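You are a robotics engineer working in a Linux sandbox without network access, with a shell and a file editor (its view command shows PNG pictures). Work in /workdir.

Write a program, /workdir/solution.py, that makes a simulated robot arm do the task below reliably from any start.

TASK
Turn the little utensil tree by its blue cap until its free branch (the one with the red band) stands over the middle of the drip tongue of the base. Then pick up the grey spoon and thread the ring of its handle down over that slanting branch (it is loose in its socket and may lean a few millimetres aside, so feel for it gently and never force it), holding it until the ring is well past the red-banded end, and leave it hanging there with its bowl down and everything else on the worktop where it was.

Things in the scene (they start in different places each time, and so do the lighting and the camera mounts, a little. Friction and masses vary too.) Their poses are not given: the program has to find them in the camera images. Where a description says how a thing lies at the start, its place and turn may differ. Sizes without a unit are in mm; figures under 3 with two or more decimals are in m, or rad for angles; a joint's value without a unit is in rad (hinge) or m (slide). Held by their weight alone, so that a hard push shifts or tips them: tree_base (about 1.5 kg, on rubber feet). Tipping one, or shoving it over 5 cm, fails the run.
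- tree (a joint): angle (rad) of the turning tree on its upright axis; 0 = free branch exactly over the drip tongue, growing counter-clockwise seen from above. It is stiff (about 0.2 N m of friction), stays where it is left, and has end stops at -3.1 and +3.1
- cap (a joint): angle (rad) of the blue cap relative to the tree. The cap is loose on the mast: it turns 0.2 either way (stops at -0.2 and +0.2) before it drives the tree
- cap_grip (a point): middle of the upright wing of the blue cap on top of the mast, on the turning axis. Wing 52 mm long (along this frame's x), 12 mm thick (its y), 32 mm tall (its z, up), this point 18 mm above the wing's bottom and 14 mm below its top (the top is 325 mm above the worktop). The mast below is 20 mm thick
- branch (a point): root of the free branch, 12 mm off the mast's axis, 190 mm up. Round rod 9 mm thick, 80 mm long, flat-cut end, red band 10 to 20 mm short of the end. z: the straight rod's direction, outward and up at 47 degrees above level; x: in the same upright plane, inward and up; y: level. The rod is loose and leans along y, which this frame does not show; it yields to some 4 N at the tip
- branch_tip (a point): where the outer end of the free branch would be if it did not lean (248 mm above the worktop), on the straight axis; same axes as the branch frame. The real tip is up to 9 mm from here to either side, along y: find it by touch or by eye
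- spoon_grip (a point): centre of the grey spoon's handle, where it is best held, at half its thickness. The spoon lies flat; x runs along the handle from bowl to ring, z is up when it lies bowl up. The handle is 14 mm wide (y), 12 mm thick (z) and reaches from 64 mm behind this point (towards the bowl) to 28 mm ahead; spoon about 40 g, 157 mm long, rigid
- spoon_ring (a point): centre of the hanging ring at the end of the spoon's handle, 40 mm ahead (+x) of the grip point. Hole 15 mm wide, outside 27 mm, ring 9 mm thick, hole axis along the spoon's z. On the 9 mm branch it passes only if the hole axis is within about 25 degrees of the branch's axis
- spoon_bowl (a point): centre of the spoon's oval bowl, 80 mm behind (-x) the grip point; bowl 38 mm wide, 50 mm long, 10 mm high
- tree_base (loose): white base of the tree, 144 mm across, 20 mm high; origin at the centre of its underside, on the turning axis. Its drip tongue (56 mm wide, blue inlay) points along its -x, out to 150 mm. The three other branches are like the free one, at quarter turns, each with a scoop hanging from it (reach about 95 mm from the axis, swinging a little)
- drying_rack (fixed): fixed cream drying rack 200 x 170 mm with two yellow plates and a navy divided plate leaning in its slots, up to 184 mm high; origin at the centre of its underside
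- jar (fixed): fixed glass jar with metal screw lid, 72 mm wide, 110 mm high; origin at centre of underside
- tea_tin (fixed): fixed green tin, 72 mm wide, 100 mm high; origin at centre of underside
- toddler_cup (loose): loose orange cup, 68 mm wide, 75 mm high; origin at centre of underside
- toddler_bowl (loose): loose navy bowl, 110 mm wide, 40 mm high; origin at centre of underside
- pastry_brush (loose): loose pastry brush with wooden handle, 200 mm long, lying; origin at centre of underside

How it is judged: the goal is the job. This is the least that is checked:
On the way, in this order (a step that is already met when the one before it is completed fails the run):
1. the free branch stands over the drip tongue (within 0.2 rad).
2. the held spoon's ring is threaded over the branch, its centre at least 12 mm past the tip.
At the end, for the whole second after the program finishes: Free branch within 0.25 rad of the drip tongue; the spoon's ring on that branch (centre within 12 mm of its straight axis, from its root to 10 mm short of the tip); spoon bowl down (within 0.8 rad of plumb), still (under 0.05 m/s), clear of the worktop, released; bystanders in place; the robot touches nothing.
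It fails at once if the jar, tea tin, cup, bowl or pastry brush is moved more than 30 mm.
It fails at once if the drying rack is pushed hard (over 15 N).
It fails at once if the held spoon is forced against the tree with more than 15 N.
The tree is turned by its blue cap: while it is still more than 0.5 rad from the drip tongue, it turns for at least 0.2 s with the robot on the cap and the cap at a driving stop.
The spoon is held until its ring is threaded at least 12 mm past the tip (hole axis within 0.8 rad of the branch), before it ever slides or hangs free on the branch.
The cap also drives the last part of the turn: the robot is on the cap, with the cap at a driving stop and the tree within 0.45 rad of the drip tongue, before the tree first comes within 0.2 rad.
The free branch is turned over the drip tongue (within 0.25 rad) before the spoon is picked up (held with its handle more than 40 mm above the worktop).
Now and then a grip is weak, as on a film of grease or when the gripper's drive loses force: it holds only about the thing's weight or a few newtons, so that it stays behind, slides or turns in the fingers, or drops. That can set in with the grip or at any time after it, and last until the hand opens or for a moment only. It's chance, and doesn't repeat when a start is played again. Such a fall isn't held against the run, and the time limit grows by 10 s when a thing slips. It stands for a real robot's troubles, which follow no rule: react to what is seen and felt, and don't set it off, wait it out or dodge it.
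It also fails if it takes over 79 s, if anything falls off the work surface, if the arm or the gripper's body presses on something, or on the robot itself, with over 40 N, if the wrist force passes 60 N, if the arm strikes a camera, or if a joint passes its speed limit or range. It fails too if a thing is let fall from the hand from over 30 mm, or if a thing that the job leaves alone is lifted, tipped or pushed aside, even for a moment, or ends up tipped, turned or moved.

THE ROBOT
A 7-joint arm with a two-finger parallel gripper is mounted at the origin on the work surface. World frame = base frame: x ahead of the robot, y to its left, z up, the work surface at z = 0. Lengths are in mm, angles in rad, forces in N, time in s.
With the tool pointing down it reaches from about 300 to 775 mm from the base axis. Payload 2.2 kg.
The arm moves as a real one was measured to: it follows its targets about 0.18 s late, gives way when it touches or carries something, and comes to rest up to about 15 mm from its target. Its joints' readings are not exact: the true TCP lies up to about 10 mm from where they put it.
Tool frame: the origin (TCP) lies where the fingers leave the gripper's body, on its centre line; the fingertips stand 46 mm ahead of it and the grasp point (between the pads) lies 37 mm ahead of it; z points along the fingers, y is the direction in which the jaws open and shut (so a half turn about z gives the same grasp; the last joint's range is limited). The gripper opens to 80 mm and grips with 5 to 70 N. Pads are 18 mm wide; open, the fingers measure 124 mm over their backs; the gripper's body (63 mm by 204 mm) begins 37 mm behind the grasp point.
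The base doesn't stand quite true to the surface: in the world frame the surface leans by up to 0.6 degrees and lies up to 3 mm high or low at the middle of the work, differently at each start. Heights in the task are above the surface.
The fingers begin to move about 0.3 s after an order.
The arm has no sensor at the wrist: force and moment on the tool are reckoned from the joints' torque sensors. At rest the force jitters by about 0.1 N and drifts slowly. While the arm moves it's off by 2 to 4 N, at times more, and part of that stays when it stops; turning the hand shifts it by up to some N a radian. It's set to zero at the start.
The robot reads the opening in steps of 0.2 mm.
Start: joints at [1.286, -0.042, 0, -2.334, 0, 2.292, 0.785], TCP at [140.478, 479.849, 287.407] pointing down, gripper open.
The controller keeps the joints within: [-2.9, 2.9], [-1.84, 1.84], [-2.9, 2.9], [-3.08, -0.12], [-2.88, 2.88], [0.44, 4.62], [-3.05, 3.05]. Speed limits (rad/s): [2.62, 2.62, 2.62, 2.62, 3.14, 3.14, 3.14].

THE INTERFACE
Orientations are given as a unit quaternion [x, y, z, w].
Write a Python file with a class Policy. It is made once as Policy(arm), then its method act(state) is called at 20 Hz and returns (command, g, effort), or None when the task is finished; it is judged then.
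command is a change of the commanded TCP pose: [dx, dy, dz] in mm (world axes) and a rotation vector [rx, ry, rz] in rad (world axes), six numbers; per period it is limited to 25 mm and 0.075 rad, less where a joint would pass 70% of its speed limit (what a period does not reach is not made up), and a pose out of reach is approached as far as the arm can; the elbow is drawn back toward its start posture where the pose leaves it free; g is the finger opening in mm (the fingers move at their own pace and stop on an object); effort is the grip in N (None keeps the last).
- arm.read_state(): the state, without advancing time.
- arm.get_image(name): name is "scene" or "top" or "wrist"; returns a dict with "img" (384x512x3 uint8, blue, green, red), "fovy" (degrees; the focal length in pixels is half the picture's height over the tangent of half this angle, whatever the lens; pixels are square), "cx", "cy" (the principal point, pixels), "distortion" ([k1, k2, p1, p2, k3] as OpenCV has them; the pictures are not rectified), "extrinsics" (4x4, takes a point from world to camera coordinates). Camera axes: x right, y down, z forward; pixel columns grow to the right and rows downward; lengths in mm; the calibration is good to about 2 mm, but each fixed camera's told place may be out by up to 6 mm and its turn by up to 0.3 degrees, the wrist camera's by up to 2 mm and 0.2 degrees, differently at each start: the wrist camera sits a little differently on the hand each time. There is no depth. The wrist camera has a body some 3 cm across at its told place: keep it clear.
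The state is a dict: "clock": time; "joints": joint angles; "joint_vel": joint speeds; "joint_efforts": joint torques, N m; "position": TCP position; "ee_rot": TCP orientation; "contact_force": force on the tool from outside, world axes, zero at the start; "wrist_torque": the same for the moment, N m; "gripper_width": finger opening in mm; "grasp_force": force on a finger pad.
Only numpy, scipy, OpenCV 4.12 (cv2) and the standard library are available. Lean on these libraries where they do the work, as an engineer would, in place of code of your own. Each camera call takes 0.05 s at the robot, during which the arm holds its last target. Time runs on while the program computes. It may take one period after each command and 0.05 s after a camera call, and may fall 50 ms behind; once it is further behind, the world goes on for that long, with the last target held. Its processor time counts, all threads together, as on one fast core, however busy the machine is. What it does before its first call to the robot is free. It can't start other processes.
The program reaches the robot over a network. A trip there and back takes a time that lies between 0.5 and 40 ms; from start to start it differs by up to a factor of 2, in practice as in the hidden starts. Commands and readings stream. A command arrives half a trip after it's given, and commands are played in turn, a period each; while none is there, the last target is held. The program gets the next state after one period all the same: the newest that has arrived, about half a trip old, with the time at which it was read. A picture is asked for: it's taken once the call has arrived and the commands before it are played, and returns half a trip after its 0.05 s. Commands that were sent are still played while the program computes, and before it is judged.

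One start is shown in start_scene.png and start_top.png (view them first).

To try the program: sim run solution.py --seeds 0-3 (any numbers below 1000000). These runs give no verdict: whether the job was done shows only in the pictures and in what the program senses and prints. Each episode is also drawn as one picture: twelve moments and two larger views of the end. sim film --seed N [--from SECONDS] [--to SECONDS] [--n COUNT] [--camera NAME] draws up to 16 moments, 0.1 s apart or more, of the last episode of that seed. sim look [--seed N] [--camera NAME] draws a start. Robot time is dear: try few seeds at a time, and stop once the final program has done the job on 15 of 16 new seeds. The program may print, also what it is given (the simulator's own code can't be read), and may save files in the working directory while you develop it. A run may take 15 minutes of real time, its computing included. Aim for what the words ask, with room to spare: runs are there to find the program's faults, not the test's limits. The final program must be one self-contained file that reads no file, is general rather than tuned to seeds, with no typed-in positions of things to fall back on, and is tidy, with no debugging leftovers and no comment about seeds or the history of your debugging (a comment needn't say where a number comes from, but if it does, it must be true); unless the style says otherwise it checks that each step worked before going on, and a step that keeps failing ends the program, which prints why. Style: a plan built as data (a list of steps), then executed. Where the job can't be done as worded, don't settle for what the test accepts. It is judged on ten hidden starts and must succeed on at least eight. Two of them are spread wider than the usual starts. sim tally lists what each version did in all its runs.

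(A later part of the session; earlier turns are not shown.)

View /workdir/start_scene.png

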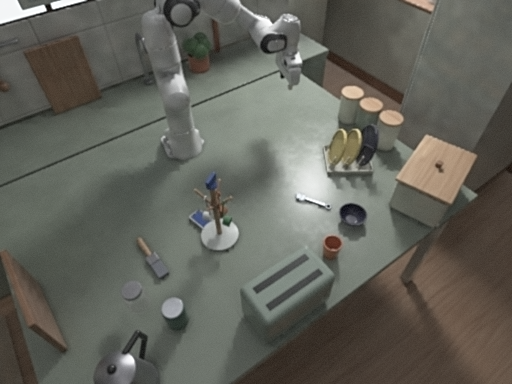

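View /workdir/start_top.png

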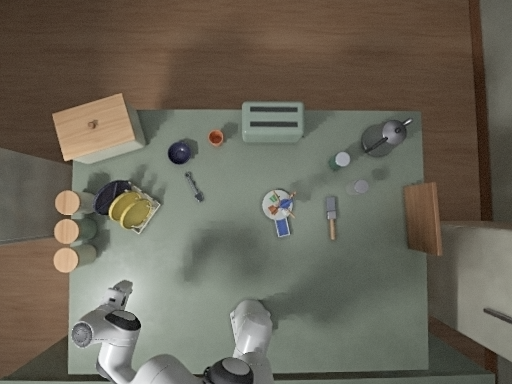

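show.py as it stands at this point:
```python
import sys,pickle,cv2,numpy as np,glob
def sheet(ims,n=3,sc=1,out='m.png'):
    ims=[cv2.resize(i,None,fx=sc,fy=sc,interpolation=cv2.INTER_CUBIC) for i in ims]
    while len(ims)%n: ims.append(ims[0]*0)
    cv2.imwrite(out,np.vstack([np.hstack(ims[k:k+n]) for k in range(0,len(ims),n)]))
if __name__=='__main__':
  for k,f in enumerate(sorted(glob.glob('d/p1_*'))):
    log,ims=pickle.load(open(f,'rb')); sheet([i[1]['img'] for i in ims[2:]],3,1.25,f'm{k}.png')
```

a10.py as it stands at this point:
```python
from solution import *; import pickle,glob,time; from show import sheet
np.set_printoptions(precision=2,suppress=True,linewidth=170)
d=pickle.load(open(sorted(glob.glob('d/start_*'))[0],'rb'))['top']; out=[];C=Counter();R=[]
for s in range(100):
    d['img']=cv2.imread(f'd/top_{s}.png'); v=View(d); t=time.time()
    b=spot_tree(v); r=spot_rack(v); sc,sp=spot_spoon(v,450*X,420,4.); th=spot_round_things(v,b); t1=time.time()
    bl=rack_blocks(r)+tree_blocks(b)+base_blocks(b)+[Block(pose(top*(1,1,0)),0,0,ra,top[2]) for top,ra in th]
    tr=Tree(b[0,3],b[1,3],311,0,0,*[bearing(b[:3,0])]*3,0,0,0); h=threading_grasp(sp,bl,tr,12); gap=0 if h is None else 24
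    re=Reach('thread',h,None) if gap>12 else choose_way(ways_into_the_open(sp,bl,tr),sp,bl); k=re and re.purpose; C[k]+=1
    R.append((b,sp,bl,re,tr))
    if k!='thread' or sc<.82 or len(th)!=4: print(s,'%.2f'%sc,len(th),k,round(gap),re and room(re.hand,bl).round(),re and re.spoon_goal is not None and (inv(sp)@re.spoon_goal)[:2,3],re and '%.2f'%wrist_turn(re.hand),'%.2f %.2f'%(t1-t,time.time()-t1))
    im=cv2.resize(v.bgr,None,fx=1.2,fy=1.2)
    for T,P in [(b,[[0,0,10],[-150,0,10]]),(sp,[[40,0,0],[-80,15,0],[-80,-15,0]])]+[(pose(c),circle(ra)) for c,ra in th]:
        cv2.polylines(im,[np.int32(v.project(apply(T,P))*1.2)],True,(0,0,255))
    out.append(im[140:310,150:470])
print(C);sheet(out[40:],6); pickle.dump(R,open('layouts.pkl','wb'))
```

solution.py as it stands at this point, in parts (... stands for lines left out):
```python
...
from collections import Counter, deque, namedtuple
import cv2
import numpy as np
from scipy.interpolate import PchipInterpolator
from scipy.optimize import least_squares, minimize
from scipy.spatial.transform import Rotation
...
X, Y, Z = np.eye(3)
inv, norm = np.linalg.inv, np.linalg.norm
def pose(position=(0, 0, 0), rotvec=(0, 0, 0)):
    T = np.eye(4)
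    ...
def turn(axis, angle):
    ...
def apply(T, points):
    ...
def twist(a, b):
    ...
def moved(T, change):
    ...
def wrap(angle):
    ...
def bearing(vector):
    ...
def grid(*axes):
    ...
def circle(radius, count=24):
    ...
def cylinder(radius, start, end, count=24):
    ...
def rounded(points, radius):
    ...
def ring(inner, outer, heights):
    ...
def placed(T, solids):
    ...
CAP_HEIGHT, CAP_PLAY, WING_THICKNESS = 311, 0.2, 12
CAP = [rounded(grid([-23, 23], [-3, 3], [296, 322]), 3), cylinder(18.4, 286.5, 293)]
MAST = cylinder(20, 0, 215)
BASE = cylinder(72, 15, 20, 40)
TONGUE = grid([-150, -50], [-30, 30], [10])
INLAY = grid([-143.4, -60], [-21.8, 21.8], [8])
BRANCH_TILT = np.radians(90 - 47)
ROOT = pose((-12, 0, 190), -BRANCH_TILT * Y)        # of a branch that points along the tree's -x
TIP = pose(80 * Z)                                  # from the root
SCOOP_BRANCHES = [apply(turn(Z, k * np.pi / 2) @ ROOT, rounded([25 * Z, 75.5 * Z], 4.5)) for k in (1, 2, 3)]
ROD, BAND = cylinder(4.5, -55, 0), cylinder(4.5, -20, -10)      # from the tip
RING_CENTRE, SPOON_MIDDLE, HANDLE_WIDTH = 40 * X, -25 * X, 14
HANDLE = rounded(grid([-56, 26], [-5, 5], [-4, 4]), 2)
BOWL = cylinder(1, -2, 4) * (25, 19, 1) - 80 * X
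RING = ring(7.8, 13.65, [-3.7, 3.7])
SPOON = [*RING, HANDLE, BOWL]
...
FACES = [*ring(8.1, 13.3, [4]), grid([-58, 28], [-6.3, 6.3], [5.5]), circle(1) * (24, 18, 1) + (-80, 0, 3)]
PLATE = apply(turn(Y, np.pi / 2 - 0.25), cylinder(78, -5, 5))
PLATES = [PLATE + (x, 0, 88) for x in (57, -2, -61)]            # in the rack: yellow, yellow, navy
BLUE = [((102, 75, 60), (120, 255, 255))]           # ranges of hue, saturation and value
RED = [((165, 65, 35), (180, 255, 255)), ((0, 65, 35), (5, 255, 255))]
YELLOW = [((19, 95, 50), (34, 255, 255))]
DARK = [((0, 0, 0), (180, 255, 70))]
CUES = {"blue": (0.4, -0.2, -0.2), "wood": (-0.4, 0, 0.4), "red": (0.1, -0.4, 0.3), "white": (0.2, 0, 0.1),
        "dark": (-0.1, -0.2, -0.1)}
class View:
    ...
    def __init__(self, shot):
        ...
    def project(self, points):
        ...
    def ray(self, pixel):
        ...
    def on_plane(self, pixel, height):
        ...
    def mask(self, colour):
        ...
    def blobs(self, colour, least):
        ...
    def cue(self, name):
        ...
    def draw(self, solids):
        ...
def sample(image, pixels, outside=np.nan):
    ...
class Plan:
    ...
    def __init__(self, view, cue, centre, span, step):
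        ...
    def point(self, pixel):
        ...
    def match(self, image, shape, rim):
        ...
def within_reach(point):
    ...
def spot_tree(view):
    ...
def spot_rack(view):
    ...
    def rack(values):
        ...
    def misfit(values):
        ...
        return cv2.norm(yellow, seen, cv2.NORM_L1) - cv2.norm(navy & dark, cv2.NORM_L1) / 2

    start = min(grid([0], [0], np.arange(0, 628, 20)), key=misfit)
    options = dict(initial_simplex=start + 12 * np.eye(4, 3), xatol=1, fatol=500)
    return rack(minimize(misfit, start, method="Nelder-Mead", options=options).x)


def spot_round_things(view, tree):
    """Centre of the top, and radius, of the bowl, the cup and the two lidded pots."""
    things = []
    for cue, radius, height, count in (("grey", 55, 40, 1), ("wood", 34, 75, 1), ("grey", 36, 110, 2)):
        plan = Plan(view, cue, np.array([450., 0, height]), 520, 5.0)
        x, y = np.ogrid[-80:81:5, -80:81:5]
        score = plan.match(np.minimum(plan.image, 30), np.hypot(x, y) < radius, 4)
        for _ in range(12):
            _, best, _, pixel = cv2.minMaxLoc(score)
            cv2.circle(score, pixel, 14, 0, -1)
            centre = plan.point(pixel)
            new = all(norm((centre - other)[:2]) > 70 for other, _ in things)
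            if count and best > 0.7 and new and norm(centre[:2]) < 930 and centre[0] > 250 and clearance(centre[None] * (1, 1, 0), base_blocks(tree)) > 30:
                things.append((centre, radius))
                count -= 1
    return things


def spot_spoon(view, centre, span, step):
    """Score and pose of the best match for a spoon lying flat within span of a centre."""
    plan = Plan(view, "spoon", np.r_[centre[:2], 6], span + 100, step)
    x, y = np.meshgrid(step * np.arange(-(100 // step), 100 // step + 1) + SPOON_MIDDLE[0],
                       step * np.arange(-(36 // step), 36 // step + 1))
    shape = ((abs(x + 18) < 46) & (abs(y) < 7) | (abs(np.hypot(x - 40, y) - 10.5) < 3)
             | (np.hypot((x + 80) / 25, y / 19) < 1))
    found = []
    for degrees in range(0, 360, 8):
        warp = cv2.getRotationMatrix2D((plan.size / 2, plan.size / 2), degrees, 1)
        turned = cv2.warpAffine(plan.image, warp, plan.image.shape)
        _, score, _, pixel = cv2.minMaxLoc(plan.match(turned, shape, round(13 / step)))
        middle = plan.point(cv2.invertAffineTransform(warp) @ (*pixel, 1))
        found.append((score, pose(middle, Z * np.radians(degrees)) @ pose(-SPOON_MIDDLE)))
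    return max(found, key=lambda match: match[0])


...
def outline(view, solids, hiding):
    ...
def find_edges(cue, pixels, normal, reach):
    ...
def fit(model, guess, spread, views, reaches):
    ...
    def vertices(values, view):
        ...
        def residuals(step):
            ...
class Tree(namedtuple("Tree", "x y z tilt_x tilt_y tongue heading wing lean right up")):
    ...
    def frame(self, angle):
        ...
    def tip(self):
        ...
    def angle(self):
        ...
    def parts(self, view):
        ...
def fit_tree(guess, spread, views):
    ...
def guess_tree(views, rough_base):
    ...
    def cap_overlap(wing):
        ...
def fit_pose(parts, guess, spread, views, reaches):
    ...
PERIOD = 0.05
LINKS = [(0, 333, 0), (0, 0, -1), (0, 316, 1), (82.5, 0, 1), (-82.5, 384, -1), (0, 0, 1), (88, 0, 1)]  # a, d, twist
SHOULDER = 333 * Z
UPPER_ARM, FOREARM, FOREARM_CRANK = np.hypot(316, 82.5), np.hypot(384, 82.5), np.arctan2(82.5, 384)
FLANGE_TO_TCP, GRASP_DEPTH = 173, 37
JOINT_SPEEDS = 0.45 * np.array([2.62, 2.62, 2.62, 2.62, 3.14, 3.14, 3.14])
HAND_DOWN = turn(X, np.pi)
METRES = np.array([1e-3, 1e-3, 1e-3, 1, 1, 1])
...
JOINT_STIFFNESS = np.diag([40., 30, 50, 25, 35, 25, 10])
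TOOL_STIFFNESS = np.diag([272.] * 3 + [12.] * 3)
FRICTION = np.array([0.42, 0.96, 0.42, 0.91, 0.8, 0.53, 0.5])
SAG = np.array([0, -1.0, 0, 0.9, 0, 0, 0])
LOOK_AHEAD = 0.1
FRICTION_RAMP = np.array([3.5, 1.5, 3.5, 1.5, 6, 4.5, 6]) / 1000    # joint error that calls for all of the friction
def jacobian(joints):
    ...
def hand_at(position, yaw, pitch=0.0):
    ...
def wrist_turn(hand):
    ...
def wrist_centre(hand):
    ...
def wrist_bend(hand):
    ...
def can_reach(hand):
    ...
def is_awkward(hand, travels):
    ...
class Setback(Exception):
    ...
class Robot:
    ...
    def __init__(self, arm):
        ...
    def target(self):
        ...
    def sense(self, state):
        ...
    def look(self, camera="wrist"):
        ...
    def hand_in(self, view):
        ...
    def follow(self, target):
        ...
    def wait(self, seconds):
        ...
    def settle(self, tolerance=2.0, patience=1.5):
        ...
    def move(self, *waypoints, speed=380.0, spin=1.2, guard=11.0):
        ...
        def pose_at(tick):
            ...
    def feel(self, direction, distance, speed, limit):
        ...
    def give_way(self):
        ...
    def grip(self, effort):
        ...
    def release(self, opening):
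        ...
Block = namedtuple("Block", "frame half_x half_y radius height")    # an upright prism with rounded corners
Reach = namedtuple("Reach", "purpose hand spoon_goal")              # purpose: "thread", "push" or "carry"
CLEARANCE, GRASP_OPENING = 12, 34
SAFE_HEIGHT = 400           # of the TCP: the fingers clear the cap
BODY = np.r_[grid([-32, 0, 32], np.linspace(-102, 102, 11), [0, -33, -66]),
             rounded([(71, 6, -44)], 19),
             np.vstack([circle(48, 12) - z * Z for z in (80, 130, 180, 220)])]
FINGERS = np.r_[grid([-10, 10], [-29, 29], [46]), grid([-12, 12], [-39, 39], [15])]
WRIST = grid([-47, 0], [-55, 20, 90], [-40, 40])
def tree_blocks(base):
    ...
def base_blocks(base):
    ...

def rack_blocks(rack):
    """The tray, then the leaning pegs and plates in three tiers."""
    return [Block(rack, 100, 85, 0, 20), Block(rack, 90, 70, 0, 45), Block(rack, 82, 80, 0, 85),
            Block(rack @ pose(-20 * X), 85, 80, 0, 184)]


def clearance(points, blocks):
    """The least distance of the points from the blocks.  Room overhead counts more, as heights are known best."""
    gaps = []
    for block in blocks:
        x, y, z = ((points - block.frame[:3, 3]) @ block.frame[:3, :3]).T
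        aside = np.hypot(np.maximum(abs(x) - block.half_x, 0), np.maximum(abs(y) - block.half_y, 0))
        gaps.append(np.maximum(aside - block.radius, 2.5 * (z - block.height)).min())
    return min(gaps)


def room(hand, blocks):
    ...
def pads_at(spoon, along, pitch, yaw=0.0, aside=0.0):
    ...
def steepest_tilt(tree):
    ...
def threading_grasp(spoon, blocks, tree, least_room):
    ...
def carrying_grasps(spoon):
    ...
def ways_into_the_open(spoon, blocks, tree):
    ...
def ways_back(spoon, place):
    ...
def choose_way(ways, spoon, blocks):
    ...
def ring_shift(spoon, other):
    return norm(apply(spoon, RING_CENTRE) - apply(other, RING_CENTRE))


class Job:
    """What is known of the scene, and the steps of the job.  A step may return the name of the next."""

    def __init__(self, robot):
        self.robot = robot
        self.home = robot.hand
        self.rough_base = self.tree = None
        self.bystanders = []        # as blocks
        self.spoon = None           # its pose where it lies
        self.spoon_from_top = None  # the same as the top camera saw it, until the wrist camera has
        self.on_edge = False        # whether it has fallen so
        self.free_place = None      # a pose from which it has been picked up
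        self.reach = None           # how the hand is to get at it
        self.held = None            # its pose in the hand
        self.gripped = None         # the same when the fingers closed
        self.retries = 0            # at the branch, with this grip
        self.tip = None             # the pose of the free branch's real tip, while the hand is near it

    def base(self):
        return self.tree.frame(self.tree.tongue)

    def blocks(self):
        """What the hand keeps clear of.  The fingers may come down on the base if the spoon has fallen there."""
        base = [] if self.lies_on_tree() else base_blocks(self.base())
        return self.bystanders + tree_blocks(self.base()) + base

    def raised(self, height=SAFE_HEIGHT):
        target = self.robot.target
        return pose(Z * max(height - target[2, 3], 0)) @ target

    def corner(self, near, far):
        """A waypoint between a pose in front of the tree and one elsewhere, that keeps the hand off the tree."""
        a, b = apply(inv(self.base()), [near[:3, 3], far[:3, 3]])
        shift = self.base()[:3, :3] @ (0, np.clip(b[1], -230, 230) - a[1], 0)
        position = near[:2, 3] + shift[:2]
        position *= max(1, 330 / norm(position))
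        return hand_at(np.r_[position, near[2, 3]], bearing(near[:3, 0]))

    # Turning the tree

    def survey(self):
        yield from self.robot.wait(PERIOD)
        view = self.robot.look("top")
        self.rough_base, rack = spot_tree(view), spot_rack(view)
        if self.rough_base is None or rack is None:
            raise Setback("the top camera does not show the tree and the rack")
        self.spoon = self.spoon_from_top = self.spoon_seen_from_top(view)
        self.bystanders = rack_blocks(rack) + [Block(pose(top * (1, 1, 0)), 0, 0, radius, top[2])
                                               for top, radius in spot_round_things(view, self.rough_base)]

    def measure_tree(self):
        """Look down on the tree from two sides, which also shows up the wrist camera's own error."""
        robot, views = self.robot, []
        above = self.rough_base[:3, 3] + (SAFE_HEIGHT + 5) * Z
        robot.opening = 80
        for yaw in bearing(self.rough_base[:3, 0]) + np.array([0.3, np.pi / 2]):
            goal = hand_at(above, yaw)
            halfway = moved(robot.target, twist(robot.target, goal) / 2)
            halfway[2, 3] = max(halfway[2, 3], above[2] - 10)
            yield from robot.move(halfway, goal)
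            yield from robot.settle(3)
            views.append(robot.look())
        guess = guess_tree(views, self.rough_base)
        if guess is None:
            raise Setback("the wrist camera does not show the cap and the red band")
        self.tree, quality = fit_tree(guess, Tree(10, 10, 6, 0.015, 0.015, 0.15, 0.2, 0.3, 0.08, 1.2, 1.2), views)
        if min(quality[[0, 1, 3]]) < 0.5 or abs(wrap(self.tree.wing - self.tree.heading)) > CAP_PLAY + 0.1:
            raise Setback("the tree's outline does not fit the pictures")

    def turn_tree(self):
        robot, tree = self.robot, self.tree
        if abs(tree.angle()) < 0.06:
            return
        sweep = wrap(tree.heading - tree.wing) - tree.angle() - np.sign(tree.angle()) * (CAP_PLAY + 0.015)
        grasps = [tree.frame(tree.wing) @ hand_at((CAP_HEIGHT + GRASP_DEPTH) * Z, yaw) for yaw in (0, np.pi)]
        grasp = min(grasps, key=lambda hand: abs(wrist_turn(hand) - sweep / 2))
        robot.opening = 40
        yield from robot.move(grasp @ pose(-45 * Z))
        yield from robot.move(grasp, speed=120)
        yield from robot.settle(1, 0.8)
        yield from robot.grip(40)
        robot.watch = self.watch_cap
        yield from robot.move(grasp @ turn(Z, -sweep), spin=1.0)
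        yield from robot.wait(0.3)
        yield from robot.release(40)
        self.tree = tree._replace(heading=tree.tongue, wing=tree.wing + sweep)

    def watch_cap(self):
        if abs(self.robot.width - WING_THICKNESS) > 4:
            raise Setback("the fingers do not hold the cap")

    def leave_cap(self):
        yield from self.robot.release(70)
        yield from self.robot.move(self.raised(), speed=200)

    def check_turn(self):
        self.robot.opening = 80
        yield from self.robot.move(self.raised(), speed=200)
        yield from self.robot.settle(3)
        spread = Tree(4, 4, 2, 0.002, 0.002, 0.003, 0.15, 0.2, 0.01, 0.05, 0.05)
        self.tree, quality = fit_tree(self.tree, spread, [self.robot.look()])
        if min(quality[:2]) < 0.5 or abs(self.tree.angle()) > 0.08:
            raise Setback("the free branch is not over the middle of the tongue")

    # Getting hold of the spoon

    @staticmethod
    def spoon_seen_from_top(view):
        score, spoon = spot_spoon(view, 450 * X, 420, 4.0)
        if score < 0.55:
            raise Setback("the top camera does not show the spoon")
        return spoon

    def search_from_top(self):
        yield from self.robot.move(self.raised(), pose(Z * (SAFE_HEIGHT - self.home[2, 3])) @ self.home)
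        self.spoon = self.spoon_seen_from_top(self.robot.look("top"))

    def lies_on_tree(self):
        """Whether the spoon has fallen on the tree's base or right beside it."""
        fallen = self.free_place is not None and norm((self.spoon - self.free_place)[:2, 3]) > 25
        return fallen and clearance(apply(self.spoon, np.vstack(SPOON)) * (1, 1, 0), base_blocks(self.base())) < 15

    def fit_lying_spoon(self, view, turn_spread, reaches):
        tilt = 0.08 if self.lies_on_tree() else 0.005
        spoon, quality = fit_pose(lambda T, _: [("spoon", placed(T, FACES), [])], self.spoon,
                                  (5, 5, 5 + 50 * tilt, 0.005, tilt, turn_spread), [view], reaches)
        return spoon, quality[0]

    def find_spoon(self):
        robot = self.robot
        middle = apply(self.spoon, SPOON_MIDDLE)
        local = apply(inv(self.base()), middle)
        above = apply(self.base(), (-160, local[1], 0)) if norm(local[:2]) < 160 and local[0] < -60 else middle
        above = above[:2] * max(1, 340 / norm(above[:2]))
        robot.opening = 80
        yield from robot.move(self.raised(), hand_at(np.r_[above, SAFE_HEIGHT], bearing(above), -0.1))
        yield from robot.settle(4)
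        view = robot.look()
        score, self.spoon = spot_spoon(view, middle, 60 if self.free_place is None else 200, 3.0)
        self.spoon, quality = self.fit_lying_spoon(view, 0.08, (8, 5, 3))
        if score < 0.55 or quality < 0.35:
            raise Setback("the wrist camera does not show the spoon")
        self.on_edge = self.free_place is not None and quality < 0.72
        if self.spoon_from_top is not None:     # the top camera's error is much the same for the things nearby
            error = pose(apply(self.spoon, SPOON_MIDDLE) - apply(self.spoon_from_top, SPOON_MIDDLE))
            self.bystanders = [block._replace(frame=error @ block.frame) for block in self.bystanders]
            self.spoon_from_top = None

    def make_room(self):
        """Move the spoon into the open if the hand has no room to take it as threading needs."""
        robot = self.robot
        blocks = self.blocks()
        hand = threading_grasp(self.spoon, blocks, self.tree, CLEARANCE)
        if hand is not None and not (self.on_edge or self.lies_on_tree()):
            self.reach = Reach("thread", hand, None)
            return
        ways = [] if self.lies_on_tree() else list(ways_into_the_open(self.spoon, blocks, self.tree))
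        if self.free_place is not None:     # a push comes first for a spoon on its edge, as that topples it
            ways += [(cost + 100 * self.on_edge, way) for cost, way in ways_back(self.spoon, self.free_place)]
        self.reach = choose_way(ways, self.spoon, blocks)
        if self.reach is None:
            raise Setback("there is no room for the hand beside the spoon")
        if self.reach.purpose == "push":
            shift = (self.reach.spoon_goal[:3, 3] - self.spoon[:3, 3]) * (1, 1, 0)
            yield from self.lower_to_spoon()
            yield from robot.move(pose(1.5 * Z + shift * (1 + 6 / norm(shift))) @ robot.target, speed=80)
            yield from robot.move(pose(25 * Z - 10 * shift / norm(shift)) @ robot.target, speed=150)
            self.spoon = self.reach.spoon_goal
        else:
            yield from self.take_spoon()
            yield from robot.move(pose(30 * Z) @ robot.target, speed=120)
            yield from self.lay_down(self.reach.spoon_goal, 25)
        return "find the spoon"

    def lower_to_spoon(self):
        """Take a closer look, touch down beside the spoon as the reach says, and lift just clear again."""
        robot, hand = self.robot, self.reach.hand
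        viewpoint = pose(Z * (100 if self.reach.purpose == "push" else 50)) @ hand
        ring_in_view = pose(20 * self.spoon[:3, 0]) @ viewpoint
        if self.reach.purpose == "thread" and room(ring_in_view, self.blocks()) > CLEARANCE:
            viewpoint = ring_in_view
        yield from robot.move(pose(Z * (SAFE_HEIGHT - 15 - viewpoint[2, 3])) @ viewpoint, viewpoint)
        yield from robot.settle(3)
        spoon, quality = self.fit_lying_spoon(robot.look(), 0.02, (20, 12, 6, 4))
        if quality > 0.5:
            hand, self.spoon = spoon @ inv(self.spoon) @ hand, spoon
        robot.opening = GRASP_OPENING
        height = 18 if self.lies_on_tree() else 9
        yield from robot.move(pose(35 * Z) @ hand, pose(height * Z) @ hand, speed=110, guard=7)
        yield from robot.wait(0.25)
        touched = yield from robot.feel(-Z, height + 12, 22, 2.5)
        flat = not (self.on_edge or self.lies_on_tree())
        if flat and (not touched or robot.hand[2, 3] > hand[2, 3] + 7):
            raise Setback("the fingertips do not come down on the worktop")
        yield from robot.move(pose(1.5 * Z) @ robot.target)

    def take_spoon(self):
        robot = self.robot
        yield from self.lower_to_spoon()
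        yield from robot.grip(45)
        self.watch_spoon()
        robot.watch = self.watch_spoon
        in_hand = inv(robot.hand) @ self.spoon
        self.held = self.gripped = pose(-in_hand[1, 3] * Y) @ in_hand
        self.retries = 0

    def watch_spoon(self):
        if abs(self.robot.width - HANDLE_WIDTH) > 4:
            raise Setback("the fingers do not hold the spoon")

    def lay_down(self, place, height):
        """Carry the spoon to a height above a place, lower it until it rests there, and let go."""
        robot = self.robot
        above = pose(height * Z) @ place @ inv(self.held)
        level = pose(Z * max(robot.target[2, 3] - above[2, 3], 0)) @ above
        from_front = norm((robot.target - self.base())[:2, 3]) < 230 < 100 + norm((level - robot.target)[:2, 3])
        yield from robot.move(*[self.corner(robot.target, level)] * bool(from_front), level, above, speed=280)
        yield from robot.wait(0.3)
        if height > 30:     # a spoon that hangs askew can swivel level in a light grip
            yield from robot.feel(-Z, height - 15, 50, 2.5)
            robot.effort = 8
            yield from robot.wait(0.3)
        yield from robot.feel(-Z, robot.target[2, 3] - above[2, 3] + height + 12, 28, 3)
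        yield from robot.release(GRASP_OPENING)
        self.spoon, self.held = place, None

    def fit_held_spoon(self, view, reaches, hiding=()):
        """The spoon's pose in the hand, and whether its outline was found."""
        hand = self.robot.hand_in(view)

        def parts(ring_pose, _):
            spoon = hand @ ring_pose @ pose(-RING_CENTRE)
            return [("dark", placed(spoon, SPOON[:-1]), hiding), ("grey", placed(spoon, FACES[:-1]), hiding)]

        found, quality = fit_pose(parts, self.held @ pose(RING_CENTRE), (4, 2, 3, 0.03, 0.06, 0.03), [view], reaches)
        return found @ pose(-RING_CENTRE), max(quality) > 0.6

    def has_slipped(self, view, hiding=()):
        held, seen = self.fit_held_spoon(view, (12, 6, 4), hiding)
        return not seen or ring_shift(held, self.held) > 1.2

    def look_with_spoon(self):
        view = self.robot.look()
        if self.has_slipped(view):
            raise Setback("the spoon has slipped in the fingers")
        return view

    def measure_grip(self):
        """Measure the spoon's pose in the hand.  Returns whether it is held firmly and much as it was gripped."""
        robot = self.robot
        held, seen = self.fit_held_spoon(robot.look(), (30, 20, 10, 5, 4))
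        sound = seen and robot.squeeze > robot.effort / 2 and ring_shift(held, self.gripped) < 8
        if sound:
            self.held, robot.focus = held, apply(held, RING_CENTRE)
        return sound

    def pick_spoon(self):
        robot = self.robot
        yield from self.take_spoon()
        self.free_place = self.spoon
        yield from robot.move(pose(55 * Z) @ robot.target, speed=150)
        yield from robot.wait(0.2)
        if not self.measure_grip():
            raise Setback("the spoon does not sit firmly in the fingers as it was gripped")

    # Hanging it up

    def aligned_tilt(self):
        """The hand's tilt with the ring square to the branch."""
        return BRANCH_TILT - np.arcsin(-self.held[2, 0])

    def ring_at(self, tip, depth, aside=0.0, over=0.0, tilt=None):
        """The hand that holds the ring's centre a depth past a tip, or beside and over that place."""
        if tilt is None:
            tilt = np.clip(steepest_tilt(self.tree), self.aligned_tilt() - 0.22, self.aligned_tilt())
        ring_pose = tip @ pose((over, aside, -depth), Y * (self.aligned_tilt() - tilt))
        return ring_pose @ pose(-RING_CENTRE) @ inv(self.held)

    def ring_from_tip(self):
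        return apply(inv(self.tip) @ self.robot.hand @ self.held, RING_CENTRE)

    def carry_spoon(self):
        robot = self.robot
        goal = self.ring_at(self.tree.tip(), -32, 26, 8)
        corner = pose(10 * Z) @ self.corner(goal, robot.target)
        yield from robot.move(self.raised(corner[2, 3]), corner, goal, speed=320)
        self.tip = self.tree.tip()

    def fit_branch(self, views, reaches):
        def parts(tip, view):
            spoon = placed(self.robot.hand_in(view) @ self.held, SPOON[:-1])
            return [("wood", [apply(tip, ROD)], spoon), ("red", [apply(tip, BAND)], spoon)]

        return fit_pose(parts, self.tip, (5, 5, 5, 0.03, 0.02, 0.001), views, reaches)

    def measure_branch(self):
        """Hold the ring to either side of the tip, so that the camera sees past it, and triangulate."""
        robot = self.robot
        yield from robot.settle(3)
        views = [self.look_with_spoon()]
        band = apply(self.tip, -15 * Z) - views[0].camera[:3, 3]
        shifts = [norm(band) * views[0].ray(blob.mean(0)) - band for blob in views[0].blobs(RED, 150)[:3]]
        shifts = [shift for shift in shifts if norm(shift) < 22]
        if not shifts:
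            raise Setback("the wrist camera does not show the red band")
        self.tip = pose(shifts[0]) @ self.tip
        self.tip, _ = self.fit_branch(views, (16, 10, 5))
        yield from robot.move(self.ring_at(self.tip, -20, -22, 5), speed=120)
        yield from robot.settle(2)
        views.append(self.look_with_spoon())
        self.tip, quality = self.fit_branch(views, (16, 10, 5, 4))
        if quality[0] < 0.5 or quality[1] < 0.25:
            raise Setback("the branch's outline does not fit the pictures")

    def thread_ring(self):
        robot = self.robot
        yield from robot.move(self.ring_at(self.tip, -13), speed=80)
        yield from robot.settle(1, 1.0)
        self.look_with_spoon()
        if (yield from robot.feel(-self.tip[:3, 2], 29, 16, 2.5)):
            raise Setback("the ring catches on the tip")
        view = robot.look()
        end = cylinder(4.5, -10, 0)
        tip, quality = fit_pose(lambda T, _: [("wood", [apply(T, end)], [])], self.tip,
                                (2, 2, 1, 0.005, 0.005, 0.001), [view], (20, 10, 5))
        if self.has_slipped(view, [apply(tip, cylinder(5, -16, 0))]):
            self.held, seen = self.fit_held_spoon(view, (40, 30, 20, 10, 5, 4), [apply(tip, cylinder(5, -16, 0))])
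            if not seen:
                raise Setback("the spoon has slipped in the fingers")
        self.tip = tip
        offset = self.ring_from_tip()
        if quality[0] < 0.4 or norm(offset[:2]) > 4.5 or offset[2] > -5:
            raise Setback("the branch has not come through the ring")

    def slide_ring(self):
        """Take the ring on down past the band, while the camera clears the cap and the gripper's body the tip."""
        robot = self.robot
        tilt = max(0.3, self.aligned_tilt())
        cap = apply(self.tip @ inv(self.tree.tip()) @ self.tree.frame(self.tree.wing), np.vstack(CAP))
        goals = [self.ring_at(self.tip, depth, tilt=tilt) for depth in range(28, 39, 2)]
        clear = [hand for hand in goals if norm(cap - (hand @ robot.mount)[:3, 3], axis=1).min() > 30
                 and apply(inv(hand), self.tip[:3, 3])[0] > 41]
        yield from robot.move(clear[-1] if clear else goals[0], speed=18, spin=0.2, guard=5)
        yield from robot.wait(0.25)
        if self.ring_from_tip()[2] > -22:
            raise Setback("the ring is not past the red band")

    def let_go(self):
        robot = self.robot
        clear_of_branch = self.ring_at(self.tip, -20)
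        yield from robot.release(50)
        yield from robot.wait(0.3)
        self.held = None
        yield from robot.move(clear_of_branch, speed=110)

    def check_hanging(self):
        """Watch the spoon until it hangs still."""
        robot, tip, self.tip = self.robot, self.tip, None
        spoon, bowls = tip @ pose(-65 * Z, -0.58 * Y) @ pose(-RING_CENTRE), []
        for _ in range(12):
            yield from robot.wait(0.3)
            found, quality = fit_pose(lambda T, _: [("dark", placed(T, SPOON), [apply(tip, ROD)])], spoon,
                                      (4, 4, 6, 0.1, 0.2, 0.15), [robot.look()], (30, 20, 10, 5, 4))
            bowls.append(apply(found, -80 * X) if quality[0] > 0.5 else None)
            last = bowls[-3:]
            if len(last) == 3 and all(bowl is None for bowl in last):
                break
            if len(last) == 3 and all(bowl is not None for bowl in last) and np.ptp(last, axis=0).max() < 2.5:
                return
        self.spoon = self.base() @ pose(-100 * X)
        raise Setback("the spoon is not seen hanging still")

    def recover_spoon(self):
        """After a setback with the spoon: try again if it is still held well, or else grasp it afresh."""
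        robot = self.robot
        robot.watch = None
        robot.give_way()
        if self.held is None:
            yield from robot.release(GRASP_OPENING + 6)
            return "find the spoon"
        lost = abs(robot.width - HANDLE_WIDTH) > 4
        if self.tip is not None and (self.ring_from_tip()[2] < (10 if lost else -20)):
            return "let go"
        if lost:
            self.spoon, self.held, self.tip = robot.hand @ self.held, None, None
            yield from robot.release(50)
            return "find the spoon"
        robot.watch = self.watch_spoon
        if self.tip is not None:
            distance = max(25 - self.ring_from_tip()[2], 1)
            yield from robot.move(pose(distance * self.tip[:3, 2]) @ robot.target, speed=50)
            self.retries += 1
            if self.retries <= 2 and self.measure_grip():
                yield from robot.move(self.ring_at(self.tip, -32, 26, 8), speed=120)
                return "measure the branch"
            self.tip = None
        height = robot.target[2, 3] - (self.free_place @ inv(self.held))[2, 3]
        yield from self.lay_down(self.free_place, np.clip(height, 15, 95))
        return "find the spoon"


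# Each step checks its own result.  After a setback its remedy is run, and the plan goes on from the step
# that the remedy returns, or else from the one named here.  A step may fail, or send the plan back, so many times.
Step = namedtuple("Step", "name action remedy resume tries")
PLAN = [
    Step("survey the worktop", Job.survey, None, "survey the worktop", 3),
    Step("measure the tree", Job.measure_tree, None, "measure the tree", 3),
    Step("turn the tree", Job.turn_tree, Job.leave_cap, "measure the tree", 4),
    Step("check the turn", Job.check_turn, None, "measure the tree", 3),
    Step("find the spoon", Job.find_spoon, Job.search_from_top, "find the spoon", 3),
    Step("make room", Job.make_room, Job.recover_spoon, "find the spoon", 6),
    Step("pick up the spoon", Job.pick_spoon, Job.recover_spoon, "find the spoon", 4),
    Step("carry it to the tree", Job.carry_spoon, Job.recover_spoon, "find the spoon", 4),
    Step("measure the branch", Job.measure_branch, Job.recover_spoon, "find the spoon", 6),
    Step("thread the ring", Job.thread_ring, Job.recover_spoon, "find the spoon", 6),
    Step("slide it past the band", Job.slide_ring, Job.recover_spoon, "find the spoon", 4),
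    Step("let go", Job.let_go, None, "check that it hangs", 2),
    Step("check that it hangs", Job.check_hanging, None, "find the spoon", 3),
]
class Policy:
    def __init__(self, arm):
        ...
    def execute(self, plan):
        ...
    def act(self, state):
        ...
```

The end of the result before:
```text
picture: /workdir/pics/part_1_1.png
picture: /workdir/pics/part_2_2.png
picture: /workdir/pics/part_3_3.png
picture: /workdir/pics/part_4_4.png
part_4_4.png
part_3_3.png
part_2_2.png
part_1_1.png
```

```bash
cd /workdir && python3 - <<'E'
import cv2,numpy as np
o=[]
for s in range(1,5):
    im=cv2.imread(f'pics/part_{s}_{s}.png'); print(im.shape); h,w=im.shape[:2]
    a,b=im[:,:w//2],im[:,w//2:w//2*2]
    o.append(np.hstack([a,b,cv2.convertScaleAbs(cv2.absdiff(a,b),alpha=3)])[h//6:h*3//4])
cv2.imwrite('m.png',np.vstack(o))
E
```

View /workdir/m.png

```text
(450, 1200, 3)
(450, 1200, 3)
(450, 1200, 3)
(450, 1200, 3)
```

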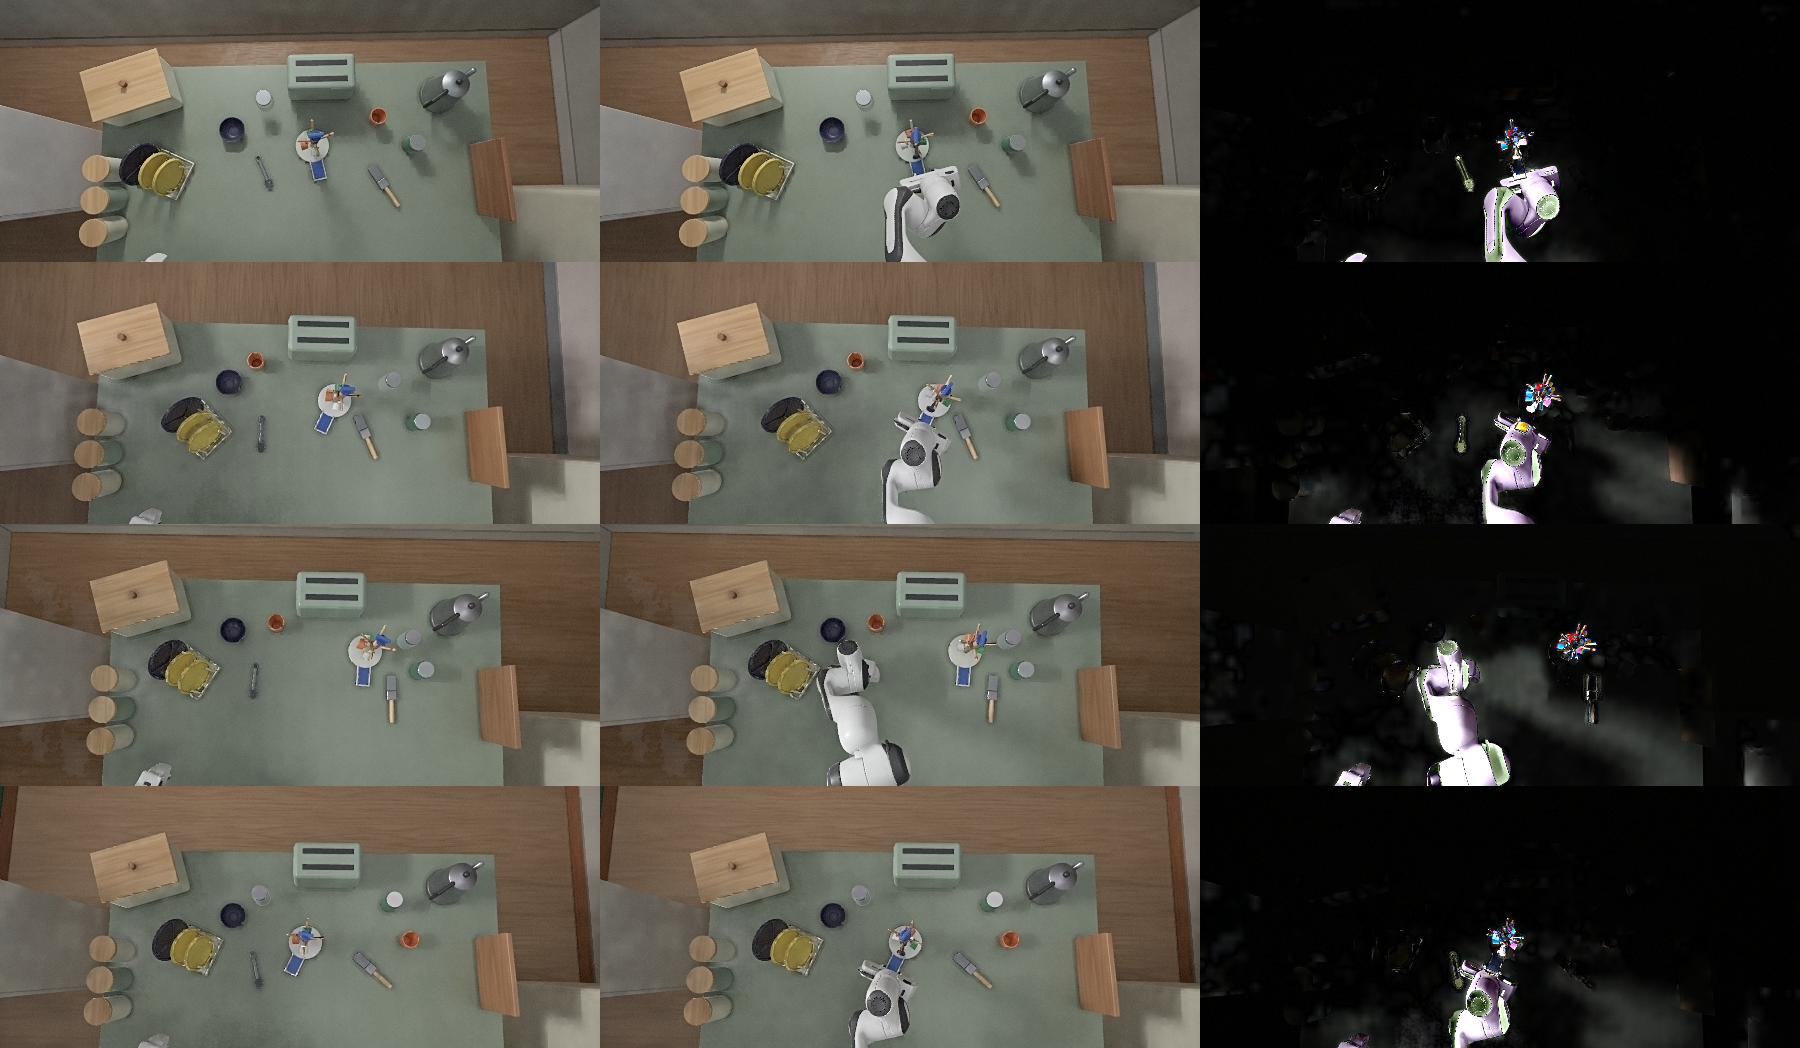

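```bash
cd /workdir && python3 - <<'E'
s=open('solution.py').read()
def rep(a,b):
    global s
    assert s.count(a)==1,a
    s=s.replace(a,b)
rep('''DARK = [''','''WOOD = [((10, 45, 90), (22, 150, 255))]
DARK = [''')
rep('''def spot_spoon(''','''def spot_brush(view):
    """Pose of the middle of the pastry brush, from its wooden handle and the grey head at one end of that."""
    for blob in view.blobs(WOOD, 40):
        points = np.float32([view.on_plane(pixel, 8)[:2] for pixel in cv2.convexHull(np.int32(blob))])
        centre, (length, width), degrees = cv2.minAreaRect(points)
        if length < width:
            length, width, degrees = width, length, degrees + 90
        if within_reach(centre) and 75 < length < 130 and 12 < width < 35:
            ways = [pose((*centre, 0), Z * np.radians(degrees + flip)) @ pose(50 * X) for flip in (0, 180)]
            return max(ways, key=lambda T: sample(view.cue("grey"), view.project(apply(T, 45 * X))[None], 0).item())
    return None


def spot_spoon(''')
rep('''            new = all(norm((centre - other)[:2]) > 70 for other, _ in things)
            if count and best > 0.7 and new and norm(centre[:2]) < 930 and centre[0] > 250 and clearance(centre[None] * (1, 1, 0), base_blocks(tree)) > 30:
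                things.append((centre, radius))
                count -= 1
    return things
''','''            foot = centre * (1, 1, 0)
            if count and best > 0.7 and foot[0] > 250 and norm(foot) < 930 and clearance(foot[None], known + things) > 25:
                things.append(Block(pose(foot), 0, 0, radius, height))
                count -= 1
    return things
''')
rep('''def spot_round_things(view, tree):
    """Centre of the top, and radius, of the bowl, the cup and the two lidded pots."""''','''def spot_round_things(view, known):
    """The bowl, the cup and the two lidded pots as blocks, apart from the blocks already known."""''')
rep('''        self.bystanders = rack_blocks(rack) + [Block(pose(top * (1, 1, 0)), 0, 0, radius, top[2])
                                               for top, radius in spot_round_things(view, self.rough_base)]
''','''        brush = brush_blocks(spot_brush(view))
        self.bystanders = rack_blocks(rack) + brush + spot_round_things(view, base_blocks(self.rough_base) + brush)
''')
rep('''def clearance(''','''def brush_blocks(brush):
    return [] if brush is None else [Block(brush @ pose(50 * X), 50, 22, 0, 20), Block(brush, 90, 0, 12, 20)]


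def clearance(''')
open('solution.py','w').write(s)
E
cat > a23.py <<'E'
from solution import *; import pickle,glob,time; from show import sheet
d=pickle.load(open(sorted(glob.glob('d/start_*'))[0],'rb'))['top']; out=[]
for s in range(100):
    d['img']=cv2.imread(f'd/top_{s}.png'); v=View(d); t=time.time(); T=spot_brush(v); t=time.time()-t
    br=brush_blocks(T); th=spot_round_things(v,base_blocks(spot_tree(v))+br)
    if T is None or len(th)!=4: print(s,T is None,len(th),t)
    im=v.bgr.copy()
    for k in br+th:
        P=circle(k.radius)+k.height*Z if k.half_x==0 else np.array([[1,1,0],[1,-1,0],[-1,-1,0],[-1,1,0]])*(k.half_x+k.radius,k.half_y+k.radius,0)+8*Z
        cv2.polylines(im,[np.int32(v.project(apply(k.frame,P)))],True,(0,0,255))
    out.append(im[120:280,160:400])
sheet(out[:64],8)
E
python3 a23.py
```

View /workdir/m.png

```text
15 True 4 0.01238107681274414
24 False 3 0.015521764755249023
27 False 3 0.013828039169311523
35 True 4 0.012661457061767578
45 False 3 0.0110015869140625
48 True 4 0.013129234313964844
58 True 3 0.011297464370727539
77 True 4 0.010999917984008789
82 False 3 0.016648054122924805
97 True 4 0.011678934097290039
```

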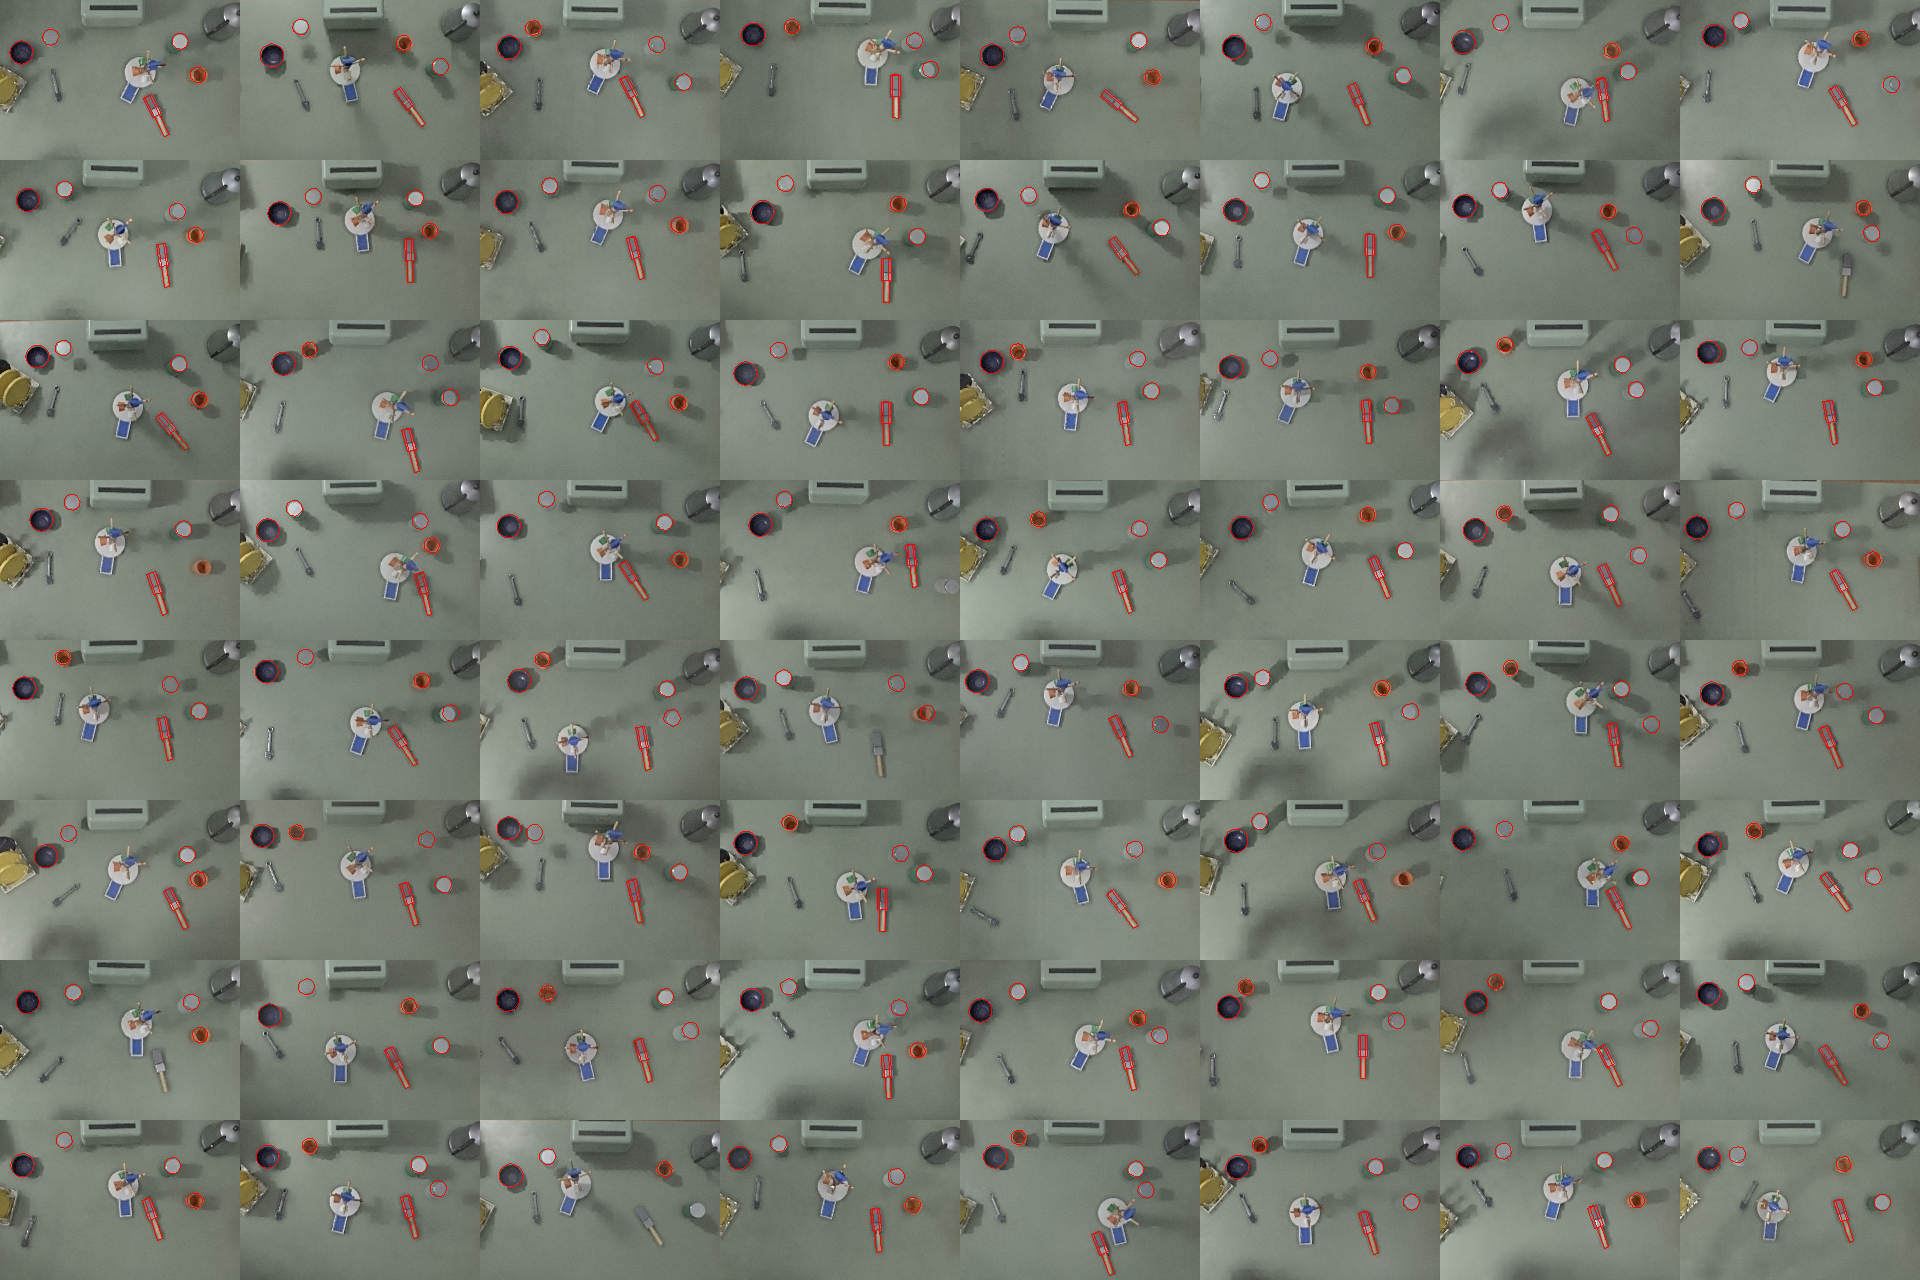

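```bash
cd /workdir && sed -i 's/^WOOD = .*/WOOD = [((10, 32, 80), (27, 150, 255))]/' solution.py && python3 a23.py; cat > a24.py <<'E'
from solution import *; import pickle,glob,os
np.set_printoptions(precision=0,suppress=True,linewidth=170)
for f in sorted(glob.glob('d/run_*'),key=os.path.getmtime):
    V=pickle.load(open(f,'rb'))['views']
    if len(V)<4 or V[3]['tree'] is None: continue
    R=pickle.load(open(f,'rb')); row=[]
    for n in (1,2):
        v=View(V[n]['shot']); S=[s for k,s in R['fits'] if k==n]
        if not S: continue
        m=cv2.erode(v.draw([S[0][6]]),np.ones((5,5)))&~v.draw(S[0][:2]); hsv=cv2.cvtColor(v.bgr,cv2.COLOR_BGR2HSV)[m>200].astype(float)
        if len(hsv)<5: row.append('-'); continue
        hsv[:,0]=(hsv[:,0]+90)%180-90
        row.append('%s %d/%d'%(np.median(hsv,0),np.count_nonzero(v.mask(RED)[m>200]),len(hsv)))
    for n,x in enumerate(V):
        if x['step']=='measure the branch':
            row.append([len(b) for b in View(x['shot']).blobs(RED,30)[:2]]); break
    print(f,*row)
E
python3 a24.py
```

```text
0 True 4 0.020304203033447266
7 True 4 0.015480995178222656
24 False 3 0.018975496292114258
27 False 3 0.017316818237304688
45 False 3 0.018010854721069336
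47 True 4 0.010262727737426758
52 True 4 0.015603303909301758
56 True 4 0.015596389770507812
58 False 3 0.012606620788574219
75 True 4 0.012608051300048828
82 False 3 0.015816688537597656
87 True 4 0.01569366455078125
92 True 4 0.009457588195800781
95 True 4 0.014923095703125
d/run_596_-236.pkl [  2. 149. 108.] 156/235 [  1. 140. 123.] 140/149 [372]
d/run_459_-10.pkl [  1. 150. 120.] 141/198 [  0. 158.  98.] 61/66 [692]
d/run_629_-17.pkl [  1. 140. 176.] 156/186 - [336]
d/run_528_-163.pkl [  1. 146. 180.] 149/235 [  0. 137. 172.] 138/153 [559]
d/run_641_-170.pkl [  1. 139. 138.] 146/190 [  0. 145.  98.] 47/47 [300]
d/run_566_-17.pkl [  2. 131. 146.] 156/222 [ -0. 123. 128.] 147/150 [414]
d/run_608_-54.pkl [  1. 138. 190.] 141/176 - [253]
d/run_663_-267.pkl [  0. 130. 184.] 133/156 - [308]
d/run_662_-131.pkl [  2. 136. 169.] 153/214 [  0. 124. 165.] 135/143 [266]
d/run_538_-204.pkl [  1. 139. 166.] 146/202 [  0. 136. 154.] 133/140 [394]
d/run_613_-160.pkl [  1. 131. 186.] 156/200 [ -1. 127. 171.] 151/159 [316]
d/run_517_-139.pkl [  1. 133. 168.] 161/208 [  0. 127. 152.] 65/79 [505]
d/run_587_-260.pkl [  2. 147. 109.] 161/231 [  1. 146. 106.] 129/140 [196]
d/run_506_-26.pkl [  1. 148. 152.] 137/176 - [385]
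d/run_583_-5.pkl [  2. 155.  97.] 171/239 [  1. 148.  89.] 140/144 [441]
```

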